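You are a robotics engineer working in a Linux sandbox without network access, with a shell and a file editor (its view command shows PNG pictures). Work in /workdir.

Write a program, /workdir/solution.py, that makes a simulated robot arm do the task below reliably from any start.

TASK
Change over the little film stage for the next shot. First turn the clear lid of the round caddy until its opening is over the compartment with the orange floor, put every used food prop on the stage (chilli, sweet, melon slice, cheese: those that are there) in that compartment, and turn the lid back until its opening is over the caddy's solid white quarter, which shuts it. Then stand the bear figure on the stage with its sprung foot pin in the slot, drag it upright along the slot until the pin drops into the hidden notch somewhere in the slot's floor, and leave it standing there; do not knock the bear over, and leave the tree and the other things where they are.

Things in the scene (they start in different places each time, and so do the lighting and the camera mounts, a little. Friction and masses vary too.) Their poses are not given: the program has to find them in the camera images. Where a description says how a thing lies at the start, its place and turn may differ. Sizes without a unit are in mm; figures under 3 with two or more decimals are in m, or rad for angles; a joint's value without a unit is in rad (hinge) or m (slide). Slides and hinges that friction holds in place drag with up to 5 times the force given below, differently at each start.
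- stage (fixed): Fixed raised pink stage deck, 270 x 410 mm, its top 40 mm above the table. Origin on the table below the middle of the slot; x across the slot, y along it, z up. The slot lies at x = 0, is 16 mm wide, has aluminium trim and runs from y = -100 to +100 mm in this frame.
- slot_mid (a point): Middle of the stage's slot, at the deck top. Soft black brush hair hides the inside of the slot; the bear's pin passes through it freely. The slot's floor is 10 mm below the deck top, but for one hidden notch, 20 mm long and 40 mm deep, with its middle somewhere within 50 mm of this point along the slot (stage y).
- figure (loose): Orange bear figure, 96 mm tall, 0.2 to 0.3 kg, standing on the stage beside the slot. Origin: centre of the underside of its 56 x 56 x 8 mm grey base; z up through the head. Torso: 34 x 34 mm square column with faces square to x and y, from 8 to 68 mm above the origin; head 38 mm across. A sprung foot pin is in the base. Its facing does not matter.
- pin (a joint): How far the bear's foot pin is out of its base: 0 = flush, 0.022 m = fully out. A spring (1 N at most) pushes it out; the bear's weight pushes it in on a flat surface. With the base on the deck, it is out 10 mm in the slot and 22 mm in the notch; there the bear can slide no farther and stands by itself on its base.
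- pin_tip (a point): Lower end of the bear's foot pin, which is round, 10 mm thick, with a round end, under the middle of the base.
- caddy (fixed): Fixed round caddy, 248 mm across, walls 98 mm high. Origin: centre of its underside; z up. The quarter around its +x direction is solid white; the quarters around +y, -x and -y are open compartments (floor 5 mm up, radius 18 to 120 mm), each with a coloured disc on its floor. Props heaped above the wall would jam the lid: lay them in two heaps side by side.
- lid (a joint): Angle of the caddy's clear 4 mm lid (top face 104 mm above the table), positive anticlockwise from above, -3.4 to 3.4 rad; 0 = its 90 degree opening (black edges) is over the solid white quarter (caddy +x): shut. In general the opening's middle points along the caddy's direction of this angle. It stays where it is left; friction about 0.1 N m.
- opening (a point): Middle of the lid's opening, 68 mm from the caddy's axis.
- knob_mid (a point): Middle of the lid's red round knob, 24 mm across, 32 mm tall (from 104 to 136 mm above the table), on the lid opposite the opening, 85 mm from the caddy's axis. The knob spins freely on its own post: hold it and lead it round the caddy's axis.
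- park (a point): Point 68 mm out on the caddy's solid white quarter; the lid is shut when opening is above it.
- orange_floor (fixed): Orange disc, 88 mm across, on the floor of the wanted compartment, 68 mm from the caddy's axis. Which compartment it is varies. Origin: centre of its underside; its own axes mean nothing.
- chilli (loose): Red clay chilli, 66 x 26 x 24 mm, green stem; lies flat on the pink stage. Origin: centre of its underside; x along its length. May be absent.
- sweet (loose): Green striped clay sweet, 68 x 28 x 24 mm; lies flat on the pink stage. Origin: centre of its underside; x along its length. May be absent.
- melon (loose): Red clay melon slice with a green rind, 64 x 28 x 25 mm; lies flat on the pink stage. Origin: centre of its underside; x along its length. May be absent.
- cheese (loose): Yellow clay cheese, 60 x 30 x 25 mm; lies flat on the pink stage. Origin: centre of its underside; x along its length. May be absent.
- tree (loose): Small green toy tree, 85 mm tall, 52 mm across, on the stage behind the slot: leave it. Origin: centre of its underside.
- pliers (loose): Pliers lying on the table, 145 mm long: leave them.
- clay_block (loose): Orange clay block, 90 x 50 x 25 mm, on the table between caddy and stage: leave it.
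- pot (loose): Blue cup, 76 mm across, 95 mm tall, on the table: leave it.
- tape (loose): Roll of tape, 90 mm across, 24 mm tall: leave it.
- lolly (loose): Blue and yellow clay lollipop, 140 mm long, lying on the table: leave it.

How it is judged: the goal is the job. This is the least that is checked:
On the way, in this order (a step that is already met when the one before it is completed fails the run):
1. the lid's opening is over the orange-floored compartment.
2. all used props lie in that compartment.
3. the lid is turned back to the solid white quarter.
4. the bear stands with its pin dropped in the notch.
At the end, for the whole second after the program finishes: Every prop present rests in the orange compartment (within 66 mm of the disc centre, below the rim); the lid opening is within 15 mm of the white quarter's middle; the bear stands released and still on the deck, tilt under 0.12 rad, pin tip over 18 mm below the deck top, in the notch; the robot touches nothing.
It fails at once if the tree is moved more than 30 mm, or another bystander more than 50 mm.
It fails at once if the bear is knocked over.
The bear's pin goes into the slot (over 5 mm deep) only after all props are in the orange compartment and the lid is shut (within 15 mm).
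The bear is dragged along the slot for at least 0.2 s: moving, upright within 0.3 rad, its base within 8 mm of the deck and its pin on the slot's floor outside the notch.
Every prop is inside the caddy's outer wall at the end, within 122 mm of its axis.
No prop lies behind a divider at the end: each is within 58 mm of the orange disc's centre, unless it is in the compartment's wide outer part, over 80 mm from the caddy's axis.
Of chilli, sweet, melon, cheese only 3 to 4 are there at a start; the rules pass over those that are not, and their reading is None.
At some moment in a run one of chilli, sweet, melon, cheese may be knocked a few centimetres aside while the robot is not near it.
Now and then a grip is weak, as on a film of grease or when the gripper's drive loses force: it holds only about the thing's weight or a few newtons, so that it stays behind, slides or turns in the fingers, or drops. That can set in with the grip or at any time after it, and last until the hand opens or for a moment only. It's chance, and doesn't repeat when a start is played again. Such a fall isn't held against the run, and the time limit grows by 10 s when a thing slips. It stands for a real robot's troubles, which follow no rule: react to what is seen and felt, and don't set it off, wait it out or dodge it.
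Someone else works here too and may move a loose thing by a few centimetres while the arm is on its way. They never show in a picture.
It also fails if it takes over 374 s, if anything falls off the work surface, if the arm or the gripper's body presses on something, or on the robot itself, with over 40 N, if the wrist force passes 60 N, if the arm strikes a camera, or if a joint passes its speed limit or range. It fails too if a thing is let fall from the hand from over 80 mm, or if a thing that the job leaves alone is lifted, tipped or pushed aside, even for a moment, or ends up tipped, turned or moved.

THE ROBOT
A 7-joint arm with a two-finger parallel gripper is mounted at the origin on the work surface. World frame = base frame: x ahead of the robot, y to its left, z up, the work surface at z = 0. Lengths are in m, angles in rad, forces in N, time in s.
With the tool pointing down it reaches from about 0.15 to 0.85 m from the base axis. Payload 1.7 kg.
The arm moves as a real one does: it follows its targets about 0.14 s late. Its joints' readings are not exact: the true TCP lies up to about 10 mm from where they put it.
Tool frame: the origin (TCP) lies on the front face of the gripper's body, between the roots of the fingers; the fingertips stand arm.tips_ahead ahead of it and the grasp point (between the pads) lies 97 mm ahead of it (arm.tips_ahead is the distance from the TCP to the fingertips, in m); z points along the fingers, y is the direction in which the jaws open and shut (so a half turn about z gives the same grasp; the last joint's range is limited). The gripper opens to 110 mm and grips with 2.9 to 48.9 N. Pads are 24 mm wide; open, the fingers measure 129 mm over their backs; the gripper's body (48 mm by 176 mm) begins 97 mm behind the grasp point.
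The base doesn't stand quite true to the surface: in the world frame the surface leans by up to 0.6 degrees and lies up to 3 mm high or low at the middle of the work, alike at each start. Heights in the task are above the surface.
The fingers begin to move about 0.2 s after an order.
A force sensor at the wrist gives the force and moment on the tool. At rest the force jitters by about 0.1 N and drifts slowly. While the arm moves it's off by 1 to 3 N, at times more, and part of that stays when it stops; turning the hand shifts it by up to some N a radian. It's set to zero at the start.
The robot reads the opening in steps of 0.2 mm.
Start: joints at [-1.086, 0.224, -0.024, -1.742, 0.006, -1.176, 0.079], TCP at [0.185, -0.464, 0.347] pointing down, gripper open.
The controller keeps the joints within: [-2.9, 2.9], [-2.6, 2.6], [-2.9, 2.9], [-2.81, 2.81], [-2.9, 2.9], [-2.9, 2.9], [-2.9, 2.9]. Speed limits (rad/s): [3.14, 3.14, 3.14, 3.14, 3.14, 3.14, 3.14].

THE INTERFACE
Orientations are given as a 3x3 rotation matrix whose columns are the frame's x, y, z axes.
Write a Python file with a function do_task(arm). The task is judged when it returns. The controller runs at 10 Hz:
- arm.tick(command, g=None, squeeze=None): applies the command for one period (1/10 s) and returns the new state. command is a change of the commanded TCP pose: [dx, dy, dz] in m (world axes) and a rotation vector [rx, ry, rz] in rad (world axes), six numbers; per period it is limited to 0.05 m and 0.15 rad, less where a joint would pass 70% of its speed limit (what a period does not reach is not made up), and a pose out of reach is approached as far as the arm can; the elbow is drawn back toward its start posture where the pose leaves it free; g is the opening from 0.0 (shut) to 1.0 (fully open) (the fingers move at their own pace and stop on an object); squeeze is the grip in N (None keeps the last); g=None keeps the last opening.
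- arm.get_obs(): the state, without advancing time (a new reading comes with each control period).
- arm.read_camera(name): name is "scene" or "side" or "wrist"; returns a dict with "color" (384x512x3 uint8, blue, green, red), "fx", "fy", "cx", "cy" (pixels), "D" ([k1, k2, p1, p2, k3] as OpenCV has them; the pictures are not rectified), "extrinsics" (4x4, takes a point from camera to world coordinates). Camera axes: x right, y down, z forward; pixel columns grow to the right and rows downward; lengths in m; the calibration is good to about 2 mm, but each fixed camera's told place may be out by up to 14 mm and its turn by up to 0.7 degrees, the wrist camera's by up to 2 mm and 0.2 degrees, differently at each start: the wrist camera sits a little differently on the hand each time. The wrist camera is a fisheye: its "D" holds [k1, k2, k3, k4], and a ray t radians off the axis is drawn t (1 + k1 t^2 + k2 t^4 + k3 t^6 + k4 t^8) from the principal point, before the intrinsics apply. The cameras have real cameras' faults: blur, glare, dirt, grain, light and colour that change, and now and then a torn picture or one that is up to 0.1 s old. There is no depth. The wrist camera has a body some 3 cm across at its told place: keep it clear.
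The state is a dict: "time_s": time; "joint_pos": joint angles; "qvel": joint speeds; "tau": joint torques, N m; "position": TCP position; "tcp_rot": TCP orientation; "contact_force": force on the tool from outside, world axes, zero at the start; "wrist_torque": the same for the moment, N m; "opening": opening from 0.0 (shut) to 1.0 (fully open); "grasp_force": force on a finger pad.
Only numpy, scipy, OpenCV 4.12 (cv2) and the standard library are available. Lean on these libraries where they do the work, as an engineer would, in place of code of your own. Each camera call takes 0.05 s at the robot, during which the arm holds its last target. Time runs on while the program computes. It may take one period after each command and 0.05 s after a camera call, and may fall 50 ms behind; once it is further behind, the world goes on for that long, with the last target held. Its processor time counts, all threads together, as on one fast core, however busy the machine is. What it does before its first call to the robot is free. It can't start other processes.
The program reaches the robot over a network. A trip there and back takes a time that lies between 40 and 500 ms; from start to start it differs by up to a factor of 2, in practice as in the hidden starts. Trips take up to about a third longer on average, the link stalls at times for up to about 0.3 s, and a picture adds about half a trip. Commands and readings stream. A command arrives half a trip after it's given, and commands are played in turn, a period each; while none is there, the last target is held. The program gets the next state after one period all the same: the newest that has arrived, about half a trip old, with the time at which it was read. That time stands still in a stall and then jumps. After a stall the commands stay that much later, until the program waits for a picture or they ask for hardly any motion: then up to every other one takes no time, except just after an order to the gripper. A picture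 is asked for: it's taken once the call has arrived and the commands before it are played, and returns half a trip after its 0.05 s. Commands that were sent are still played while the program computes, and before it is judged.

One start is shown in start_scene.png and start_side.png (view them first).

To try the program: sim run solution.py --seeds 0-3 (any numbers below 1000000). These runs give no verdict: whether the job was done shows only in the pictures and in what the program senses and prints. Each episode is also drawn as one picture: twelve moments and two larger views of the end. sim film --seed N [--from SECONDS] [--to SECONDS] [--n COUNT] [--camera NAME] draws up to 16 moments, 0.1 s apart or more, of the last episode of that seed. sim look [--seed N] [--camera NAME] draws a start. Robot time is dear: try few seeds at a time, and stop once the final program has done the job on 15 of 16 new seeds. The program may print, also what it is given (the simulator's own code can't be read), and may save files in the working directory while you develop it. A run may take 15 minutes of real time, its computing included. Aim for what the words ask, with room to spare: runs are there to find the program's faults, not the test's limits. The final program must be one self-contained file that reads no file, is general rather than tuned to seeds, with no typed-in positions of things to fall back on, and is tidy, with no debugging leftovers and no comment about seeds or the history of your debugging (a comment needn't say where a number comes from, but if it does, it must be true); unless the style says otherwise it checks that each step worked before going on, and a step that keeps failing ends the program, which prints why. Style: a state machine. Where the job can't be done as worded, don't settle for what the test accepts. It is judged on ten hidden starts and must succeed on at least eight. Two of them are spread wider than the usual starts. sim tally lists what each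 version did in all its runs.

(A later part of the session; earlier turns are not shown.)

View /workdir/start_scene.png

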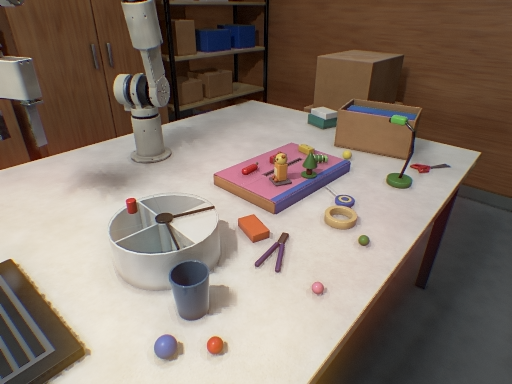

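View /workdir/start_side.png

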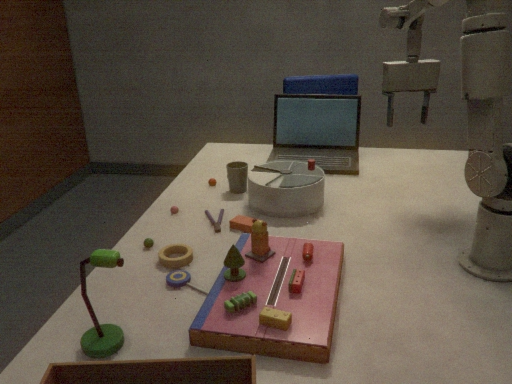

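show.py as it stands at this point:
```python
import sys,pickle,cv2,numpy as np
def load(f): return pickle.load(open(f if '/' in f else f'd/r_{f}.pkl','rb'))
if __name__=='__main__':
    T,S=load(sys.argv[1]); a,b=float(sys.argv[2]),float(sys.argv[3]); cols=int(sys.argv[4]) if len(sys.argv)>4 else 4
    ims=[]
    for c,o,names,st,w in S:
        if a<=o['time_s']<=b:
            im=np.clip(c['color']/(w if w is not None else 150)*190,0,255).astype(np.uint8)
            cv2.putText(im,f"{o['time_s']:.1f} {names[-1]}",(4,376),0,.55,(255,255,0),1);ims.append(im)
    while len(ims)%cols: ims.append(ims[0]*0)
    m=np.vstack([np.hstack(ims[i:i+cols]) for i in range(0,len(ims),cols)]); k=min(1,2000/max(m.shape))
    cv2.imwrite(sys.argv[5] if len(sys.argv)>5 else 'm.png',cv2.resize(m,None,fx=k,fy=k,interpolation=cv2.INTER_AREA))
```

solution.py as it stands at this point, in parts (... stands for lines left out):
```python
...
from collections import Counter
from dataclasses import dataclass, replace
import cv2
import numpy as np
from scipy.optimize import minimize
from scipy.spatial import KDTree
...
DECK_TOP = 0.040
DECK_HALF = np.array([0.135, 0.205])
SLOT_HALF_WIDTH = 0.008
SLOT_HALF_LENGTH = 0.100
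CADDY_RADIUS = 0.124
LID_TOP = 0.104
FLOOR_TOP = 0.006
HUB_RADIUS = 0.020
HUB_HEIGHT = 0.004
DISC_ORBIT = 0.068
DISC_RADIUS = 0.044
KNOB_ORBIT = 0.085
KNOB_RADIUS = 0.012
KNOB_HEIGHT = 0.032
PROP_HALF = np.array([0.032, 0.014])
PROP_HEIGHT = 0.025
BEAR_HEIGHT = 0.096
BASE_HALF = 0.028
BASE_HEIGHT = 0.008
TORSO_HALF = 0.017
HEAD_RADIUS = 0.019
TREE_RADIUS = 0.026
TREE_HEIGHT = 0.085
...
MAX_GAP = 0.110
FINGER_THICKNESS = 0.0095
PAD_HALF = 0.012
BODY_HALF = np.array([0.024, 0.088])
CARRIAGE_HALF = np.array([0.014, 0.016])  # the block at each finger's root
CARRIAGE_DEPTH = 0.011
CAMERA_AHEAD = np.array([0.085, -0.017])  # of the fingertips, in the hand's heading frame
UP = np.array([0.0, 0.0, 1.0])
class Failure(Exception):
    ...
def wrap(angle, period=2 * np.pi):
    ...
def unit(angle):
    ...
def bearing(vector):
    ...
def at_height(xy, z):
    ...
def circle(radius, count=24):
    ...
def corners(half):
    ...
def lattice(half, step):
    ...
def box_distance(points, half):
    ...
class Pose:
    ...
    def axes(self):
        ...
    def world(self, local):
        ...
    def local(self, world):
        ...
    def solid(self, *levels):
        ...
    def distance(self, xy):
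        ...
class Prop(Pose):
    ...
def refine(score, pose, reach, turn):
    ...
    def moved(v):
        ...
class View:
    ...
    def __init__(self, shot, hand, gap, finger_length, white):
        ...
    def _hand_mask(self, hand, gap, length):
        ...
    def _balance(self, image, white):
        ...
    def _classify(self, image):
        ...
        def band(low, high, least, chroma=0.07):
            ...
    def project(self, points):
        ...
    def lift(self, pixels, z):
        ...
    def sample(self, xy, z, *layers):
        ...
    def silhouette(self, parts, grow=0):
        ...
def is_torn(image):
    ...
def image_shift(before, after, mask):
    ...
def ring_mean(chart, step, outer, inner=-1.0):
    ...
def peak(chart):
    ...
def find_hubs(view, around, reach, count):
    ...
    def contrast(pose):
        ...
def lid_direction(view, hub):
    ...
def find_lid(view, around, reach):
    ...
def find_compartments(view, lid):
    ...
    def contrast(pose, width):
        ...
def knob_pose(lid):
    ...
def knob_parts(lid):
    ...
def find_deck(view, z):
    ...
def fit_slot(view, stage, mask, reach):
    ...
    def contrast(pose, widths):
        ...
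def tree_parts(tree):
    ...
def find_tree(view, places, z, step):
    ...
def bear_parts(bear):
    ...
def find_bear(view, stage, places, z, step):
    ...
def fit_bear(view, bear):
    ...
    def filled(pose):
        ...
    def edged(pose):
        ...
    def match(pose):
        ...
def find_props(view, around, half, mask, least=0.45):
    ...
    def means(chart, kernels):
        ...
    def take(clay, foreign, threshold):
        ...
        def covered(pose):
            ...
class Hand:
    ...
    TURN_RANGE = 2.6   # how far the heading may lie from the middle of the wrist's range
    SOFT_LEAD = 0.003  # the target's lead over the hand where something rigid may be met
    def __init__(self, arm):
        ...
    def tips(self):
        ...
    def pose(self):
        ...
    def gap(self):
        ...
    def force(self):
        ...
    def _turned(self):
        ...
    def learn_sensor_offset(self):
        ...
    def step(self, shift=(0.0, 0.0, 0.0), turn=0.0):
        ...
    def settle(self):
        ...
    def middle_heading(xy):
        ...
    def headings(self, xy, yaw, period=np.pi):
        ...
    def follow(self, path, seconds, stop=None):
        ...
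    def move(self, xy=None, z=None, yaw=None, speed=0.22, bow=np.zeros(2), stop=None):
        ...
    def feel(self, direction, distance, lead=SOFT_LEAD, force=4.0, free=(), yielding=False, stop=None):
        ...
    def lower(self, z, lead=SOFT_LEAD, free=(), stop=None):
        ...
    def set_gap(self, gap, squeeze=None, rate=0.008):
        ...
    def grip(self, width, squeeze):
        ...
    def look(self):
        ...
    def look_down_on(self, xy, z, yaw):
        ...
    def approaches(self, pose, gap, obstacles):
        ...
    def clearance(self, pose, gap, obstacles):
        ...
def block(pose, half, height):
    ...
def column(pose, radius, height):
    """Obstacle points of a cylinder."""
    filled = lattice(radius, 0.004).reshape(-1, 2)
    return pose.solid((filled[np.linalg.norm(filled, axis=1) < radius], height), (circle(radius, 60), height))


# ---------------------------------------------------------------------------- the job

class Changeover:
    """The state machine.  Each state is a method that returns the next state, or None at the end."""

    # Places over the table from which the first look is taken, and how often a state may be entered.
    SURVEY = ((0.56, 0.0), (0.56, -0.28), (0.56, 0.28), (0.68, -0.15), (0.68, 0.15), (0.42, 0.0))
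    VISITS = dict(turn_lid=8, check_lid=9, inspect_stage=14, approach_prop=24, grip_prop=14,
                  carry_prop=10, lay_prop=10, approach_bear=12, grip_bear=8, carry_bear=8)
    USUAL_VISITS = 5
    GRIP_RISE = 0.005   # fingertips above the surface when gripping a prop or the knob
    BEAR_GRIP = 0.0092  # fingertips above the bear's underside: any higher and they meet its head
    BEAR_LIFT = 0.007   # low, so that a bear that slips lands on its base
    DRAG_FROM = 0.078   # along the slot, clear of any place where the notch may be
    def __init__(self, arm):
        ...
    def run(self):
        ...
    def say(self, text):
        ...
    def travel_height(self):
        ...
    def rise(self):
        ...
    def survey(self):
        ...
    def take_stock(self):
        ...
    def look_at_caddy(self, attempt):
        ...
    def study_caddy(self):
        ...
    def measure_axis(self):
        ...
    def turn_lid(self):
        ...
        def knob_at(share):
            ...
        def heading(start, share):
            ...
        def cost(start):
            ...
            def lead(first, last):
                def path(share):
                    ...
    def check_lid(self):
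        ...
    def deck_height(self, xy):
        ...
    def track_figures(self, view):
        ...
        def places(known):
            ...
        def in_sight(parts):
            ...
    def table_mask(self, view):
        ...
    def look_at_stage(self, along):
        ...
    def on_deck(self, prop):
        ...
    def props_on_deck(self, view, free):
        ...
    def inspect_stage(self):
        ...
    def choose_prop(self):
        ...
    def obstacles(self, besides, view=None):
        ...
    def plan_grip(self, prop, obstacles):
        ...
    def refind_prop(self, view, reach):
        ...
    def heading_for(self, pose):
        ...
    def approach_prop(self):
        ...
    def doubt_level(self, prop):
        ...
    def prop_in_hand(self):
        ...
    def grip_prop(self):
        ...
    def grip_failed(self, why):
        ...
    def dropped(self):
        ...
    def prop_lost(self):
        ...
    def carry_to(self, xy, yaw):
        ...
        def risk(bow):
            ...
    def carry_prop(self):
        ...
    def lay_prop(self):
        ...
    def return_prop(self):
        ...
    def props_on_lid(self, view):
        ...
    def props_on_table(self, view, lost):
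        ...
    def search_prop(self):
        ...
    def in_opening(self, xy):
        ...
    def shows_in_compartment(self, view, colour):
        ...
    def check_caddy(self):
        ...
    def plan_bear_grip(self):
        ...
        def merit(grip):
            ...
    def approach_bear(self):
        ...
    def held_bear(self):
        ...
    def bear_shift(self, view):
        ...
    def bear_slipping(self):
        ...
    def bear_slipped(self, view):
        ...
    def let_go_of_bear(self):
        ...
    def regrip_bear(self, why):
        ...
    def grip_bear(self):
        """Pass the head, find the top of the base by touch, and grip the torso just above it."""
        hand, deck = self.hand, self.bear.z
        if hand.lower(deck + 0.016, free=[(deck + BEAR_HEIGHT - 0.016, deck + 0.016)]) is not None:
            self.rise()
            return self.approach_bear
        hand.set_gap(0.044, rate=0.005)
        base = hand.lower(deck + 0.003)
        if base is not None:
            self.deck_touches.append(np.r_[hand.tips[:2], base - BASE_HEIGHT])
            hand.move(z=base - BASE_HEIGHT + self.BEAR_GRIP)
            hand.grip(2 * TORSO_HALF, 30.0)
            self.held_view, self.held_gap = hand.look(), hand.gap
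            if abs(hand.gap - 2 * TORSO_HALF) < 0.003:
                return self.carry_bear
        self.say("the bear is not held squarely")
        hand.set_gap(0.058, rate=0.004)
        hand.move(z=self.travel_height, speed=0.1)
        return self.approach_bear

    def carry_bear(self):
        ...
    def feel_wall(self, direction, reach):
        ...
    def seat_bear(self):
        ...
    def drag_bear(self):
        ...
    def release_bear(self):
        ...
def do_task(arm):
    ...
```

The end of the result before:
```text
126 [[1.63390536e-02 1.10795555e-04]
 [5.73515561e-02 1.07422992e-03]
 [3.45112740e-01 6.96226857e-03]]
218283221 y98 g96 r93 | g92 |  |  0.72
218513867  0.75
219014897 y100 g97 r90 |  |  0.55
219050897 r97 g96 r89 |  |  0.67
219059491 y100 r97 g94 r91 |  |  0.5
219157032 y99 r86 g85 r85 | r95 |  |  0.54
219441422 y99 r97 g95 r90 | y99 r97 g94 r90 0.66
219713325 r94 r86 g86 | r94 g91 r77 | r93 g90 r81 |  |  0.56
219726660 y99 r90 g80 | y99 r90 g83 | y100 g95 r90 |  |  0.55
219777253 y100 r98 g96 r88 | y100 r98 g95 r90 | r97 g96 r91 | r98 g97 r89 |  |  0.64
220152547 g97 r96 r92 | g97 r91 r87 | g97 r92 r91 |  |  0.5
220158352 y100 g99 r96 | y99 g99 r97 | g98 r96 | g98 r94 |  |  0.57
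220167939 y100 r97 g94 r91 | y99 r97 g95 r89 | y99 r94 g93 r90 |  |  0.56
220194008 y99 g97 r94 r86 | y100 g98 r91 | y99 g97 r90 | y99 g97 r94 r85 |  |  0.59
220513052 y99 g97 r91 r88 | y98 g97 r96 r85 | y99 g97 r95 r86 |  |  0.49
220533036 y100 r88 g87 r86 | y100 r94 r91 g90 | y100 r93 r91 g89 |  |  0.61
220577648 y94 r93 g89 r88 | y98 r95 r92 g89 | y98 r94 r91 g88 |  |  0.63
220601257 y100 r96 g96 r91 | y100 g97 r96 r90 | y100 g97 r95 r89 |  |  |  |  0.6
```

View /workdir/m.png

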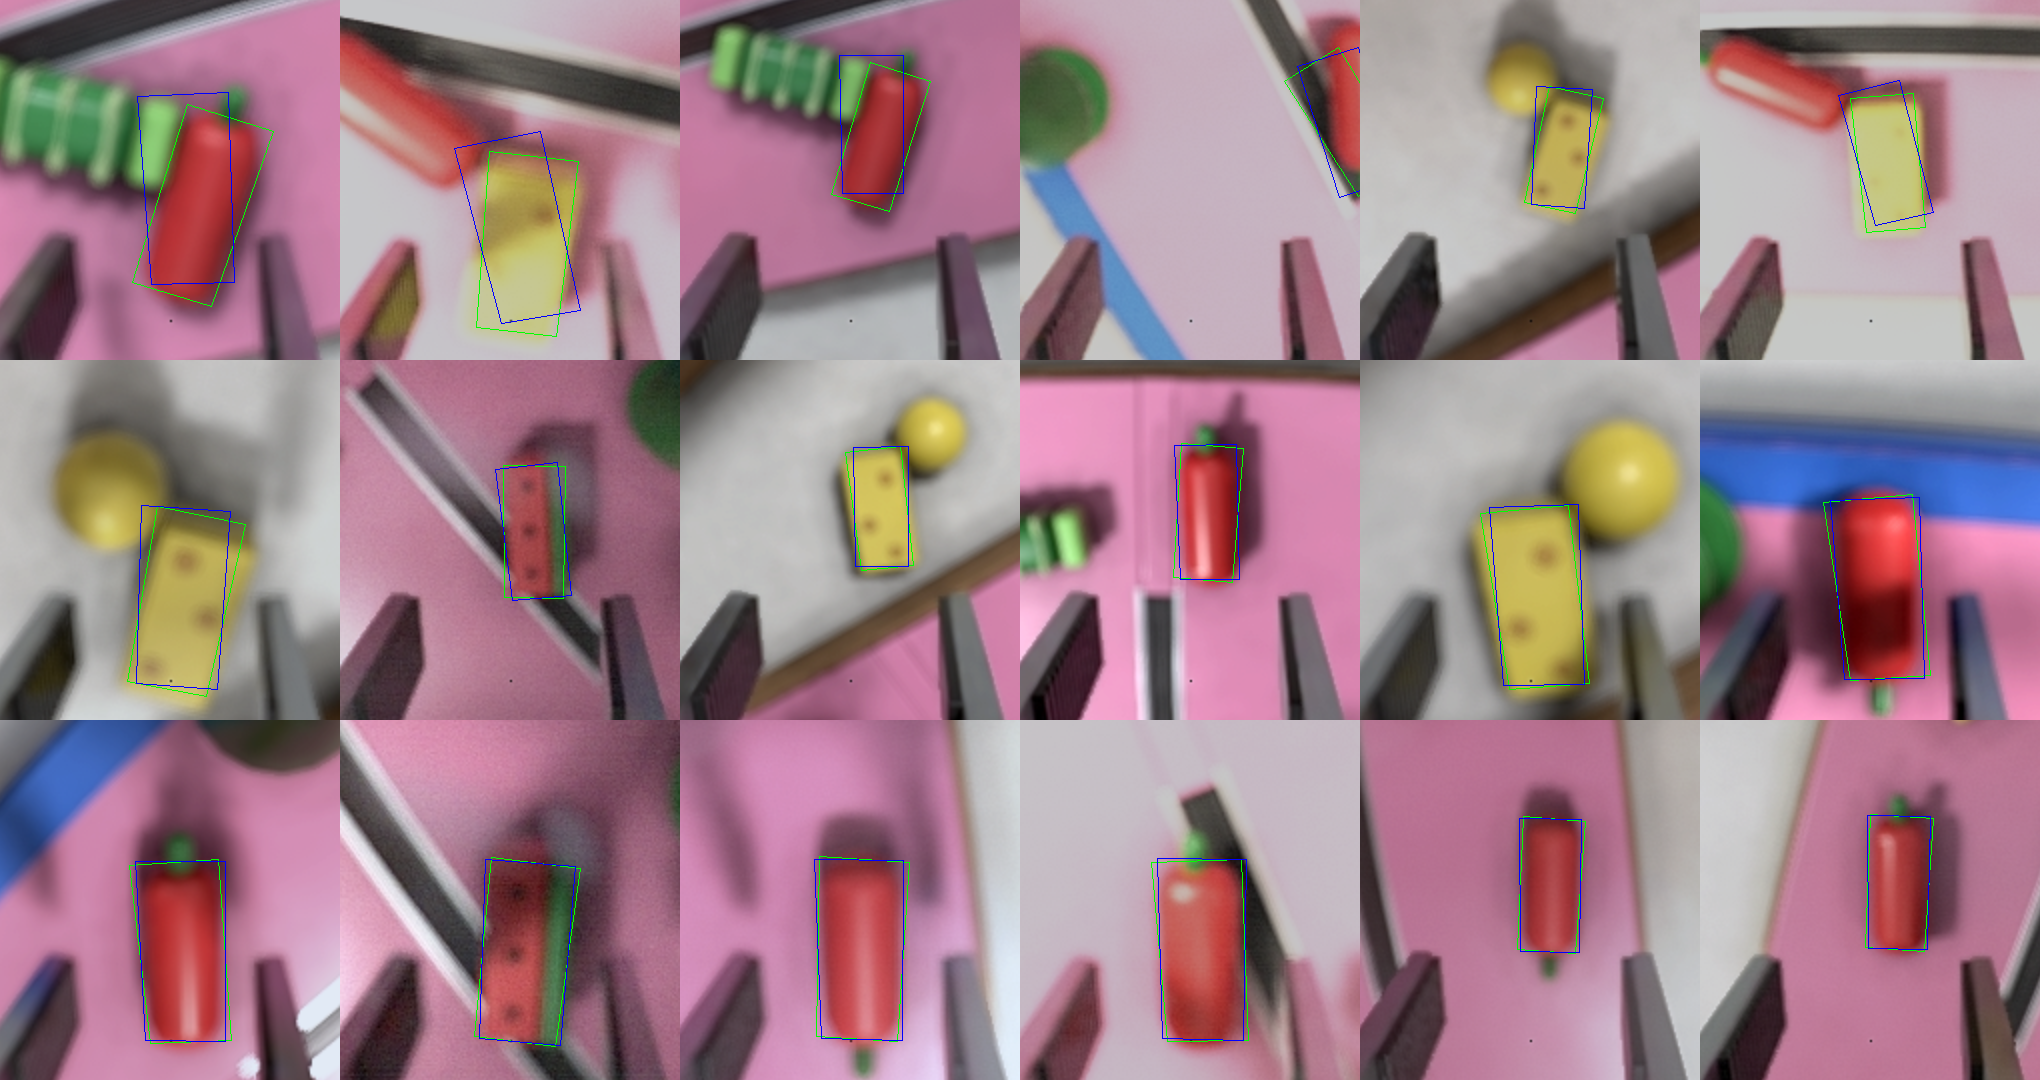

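```bash
cd /workdir; python3 show.py 220194008 4 48 3
cp dev.py inj.py; cat >> inj.py <<'E'

def _hook(j):
    """Test harness: misplace props and weaken the bear grip, by the first digit of the lid's place."""
    h=j.hand; C=Changeover; n=Counter(); orig=j.carry_prop
    def put(xy,z,yaw,lost):
        y=h.headings(xy,yaw)[0]; j.carry_to(xy,y); h.move(z=z+.05+(.06 if z<.03 and j.lid.distance(xy)<.2 else 0))
        h.lower(z+.008,lead=.005); h.set_gap(h.gap+.004); j.rise()
        h.move(xy+lost); print('INJECT put',xy,z); return j.prop_lost()
    def carry_prop():
        n['c']+=1; mode=j.mode; table=j.stage.z-DECK_TOP
        if mode==0:
            if n['c']==1: return put(j.lid.world([0,.06]),j.lid.z,j.lid.yaw+.5,np.array([.02,.02]))
            if n['c']==3: return put(j.stage.world([-DECK_HALF[0]-.031,-.1]),table,j.stage.yaw+np.pi/2,np.array([.03,.03]))
        if mode==1:
            if n['c']==1: return put(j.lid.xy+.156*unit(bearing(-j.lid.xy)-.3),table,bearing(-j.lid.xy)-.3+np.pi/2,np.array([.06,.0]))
            if n['c']==3:
                orig(); h.move(z=j.lid.z+.018); h.lower(.085,lead=.012); h.set_gap(h.gap+.012); print('INJECT drop in'); return j.prop_lost()
        return orig()
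    j.carry_prop=carry_prop
    sv=j.take_stock
    def take_stock():
        r=sv(); j.mode=int(len(j.props)==4); print('mode',j.mode); return r
    j.take_stock=take_stock
    tick=h.arm.tick
    def weak(c,g=None,squeeze=None):
        st='drag_bear' if getattr(j,'mode',0) else 'carry_bear'
        if j.visits[st]>=1:
            n['t']+=1
            if n['t']>25 and not n['open']:
                squeeze=2.9
                if g>.3: n['open']=1
        return tick(c,g=g,squeeze=squeeze)
    h.arm.tick=weak
E
sim run inj.py --seeds 4,11 | grep -v '^ *\. feel' > log2.txt; cat log2.txt
```

View /workdir/m.png

```text
seed 4: ran (284.12 s, 4.54 s of it while the program computed)
  peaks (forces smoothed over 0.04 s; joint_speed as a share of its limit): {'wrist_N': 29.31, 'joint_speed': 0.5}
  printed:
       0.0 s  survey
       3.3 s  take_stock
       7.8 s  props: yellow, green, red
    mode 0
       7.8 s  study_caddy
      10.4 s  measure_axis
      17.9 s  turn_lid
               . grip 23.8 12.0
      33.4 s  check_lid
      35.0 s  the lid is -0.6 degrees from its goal
      35.0 s  inspect_stage
      37.6 s  3 on the stage, 0 missing, 0 put away
      37.6 s  approach_prop
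      42.0 s  grip_prop
               . grip 27.0 15.0
               . prop_in_hand 0.9
      51.0 s  carry_prop
    INJECT put [ 0.58505791 -0.14395588] 0.11292051946693123
      63.0 s  the prop has slipped out
      63.0 s  inspect_stage
      67.7 s  2 on the stage, 1 missing, 0 put away
      67.7 s  search_prop
      70.3 s  approach_prop
      73.9 s  grip_prop
               . grip 27.0 15.0
               . prop_in_hand 2.5
      85.0 s  carry_prop
      86.3 s  lay_prop
      95.0 s  approach_prop
     100.2 s  grip_prop
               . grip 28.0 15.0
               . prop_in_hand 0.6
     108.4 s  carry_prop
    INJECT put [0.37149059 0.1597791 ] 0.011506882524556006
     120.6 s  the prop has slipped out
     120.6 s  inspect_stage
     124.8 s  1 on the stage, 1 missing, 1 put away
     124.8 s  search_prop
     127.0 s  approach_prop
     131.6 s  grip_prop
               . grip 67.7 15.0
               . prop_in_hand -1.7
     141.7 s  carry_prop
     144.8 s  lay_prop
     158.2 s  approach_prop
     163.5 s  grip_prop
               . grip 29.9 15.0
               . prop_in_hand -0.8
     171.0 s  carry_prop
     174.5 s  lay_prop
     187.3 s  inspect_stage
     192.4 s  0 on the stage, 0 missing, 3 put away
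     192.4 s  check_caddy
     195.0 s  turn_lid
               . grip 23.8 12.0
     207.5 s  check_lid
     209.3 s  the lid is -0.6 degrees from its goal
     209.3 s  approach_bear
     214.7 s  grip_bear
               . grip 33.8 30.8
     226.6 s  carry_bear
               . bear_shift 0.0
               . bear_shift 1.0
     230.9 s  the bear has slipped
     236.8 s  approach_bear
     241.1 s  grip_bear
               . grip 33.8 31.9
     252.7 s  carry_bear
               . bear_shift 0.0
               . bear_shift 0.0
     254.7 s  seat_bear
     264.4 s  drag_bear
     276.8 s  the pin is caught, with 11 mm of play
     277.0 s  release_bear
     282.5 s  done: the props are shut away and the bear stands in the notch
    d/r_221648080.pkl
seed 11: ran (176.53 s, 5.38 s of it while the program computed)
  peaks (forces smoothed over 0.04 s; joint_speed as a share of its limit): {'wrist_N': 24.95, 'joint_speed': 0.52}; upsets: ['melon knocked at 22.5 s']
  printed:
       0.0 s  survey
       3.3 s  take_stock
       7.3 s  props: yellow, green, red, red
    mode 1
       7.3 s  study_caddy
       9.8 s  measure_axis
      17.3 s  turn_lid
               . grip 23.8 12.0
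      32.4 s  check_lid
      34.2 s  the lid is 0.8 degrees from its goal
      34.2 s  inspect_stage
      36.8 s  4 on the stage, 0 missing, 0 put away
      36.8 s  approach_prop
      40.7 s  grip_prop
               . grip 28.0 15.0
               . prop_in_hand -0.2
      49.8 s  carry_prop
    INJECT put [ 0.4174985  -0.13771796] 0.00886822413905227
      68.9 s  the prop has slipped out
      68.9 s  inspect_stage
      73.2 s  3 on the stage, 1 missing, 0 put away
      73.2 s  search_prop
      78.0 s  approach_prop
      82.2 s  the prop has moved
      82.2 s  approach_prop
      86.3 s  the prop has moved
      86.3 s  approach_prop
      90.4 s  the prop has moved
      90.4 s  approach_prop
      94.6 s  the prop has moved
      94.6 s  approach_prop
      98.8 s  the prop has moved
      98.8 s  approach_prop
     103.2 s  the prop has moved
     103.2 s  approach_prop
     107.4 s  the prop has moved
     107.4 s  approach_prop
     111.7 s  the prop has moved
     111.7 s  approach_prop
     116.0 s  the prop has moved
     116.0 s  approach_prop
     120.0 s  the prop has moved
     120.0 s  approach_prop
     124.2 s  the prop has moved
     124.2 s  approach_prop
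     128.4 s  the prop has moved
     128.4 s  approach_prop
     132.6 s  the prop has moved
     132.6 s  approach_prop
     136.8 s  the prop has moved
     136.8 s  approach_prop
     140.8 s  the prop has moved
     140.8 s  approach_prop
     145.0 s  the prop has moved
     145.0 s  approach_prop
     149.2 s  the prop has moved
     149.2 s  approach_prop
     153.4 s  the prop has moved
     153.4 s  approach_prop
     157.8 s  the prop has moved
     157.8 s  approach_prop
     162.3 s  the prop has moved
     162.3 s  approach_prop
     166.5 s  the prop has moved
     166.5 s  approach_prop
     170.8 s  the prop has moved
     170.8 s  approach_prop
     175.0 s  the prop has moved
     175.0 s  stopped: the step 'approach_prop' keeps failing
    d/r_221434568.pkl
seed 4 drawn, picture: /workdir/pics/film_30_4.png
seed 11 drawn, picture: /workdir/pics/film_30_11.png
2 run
```

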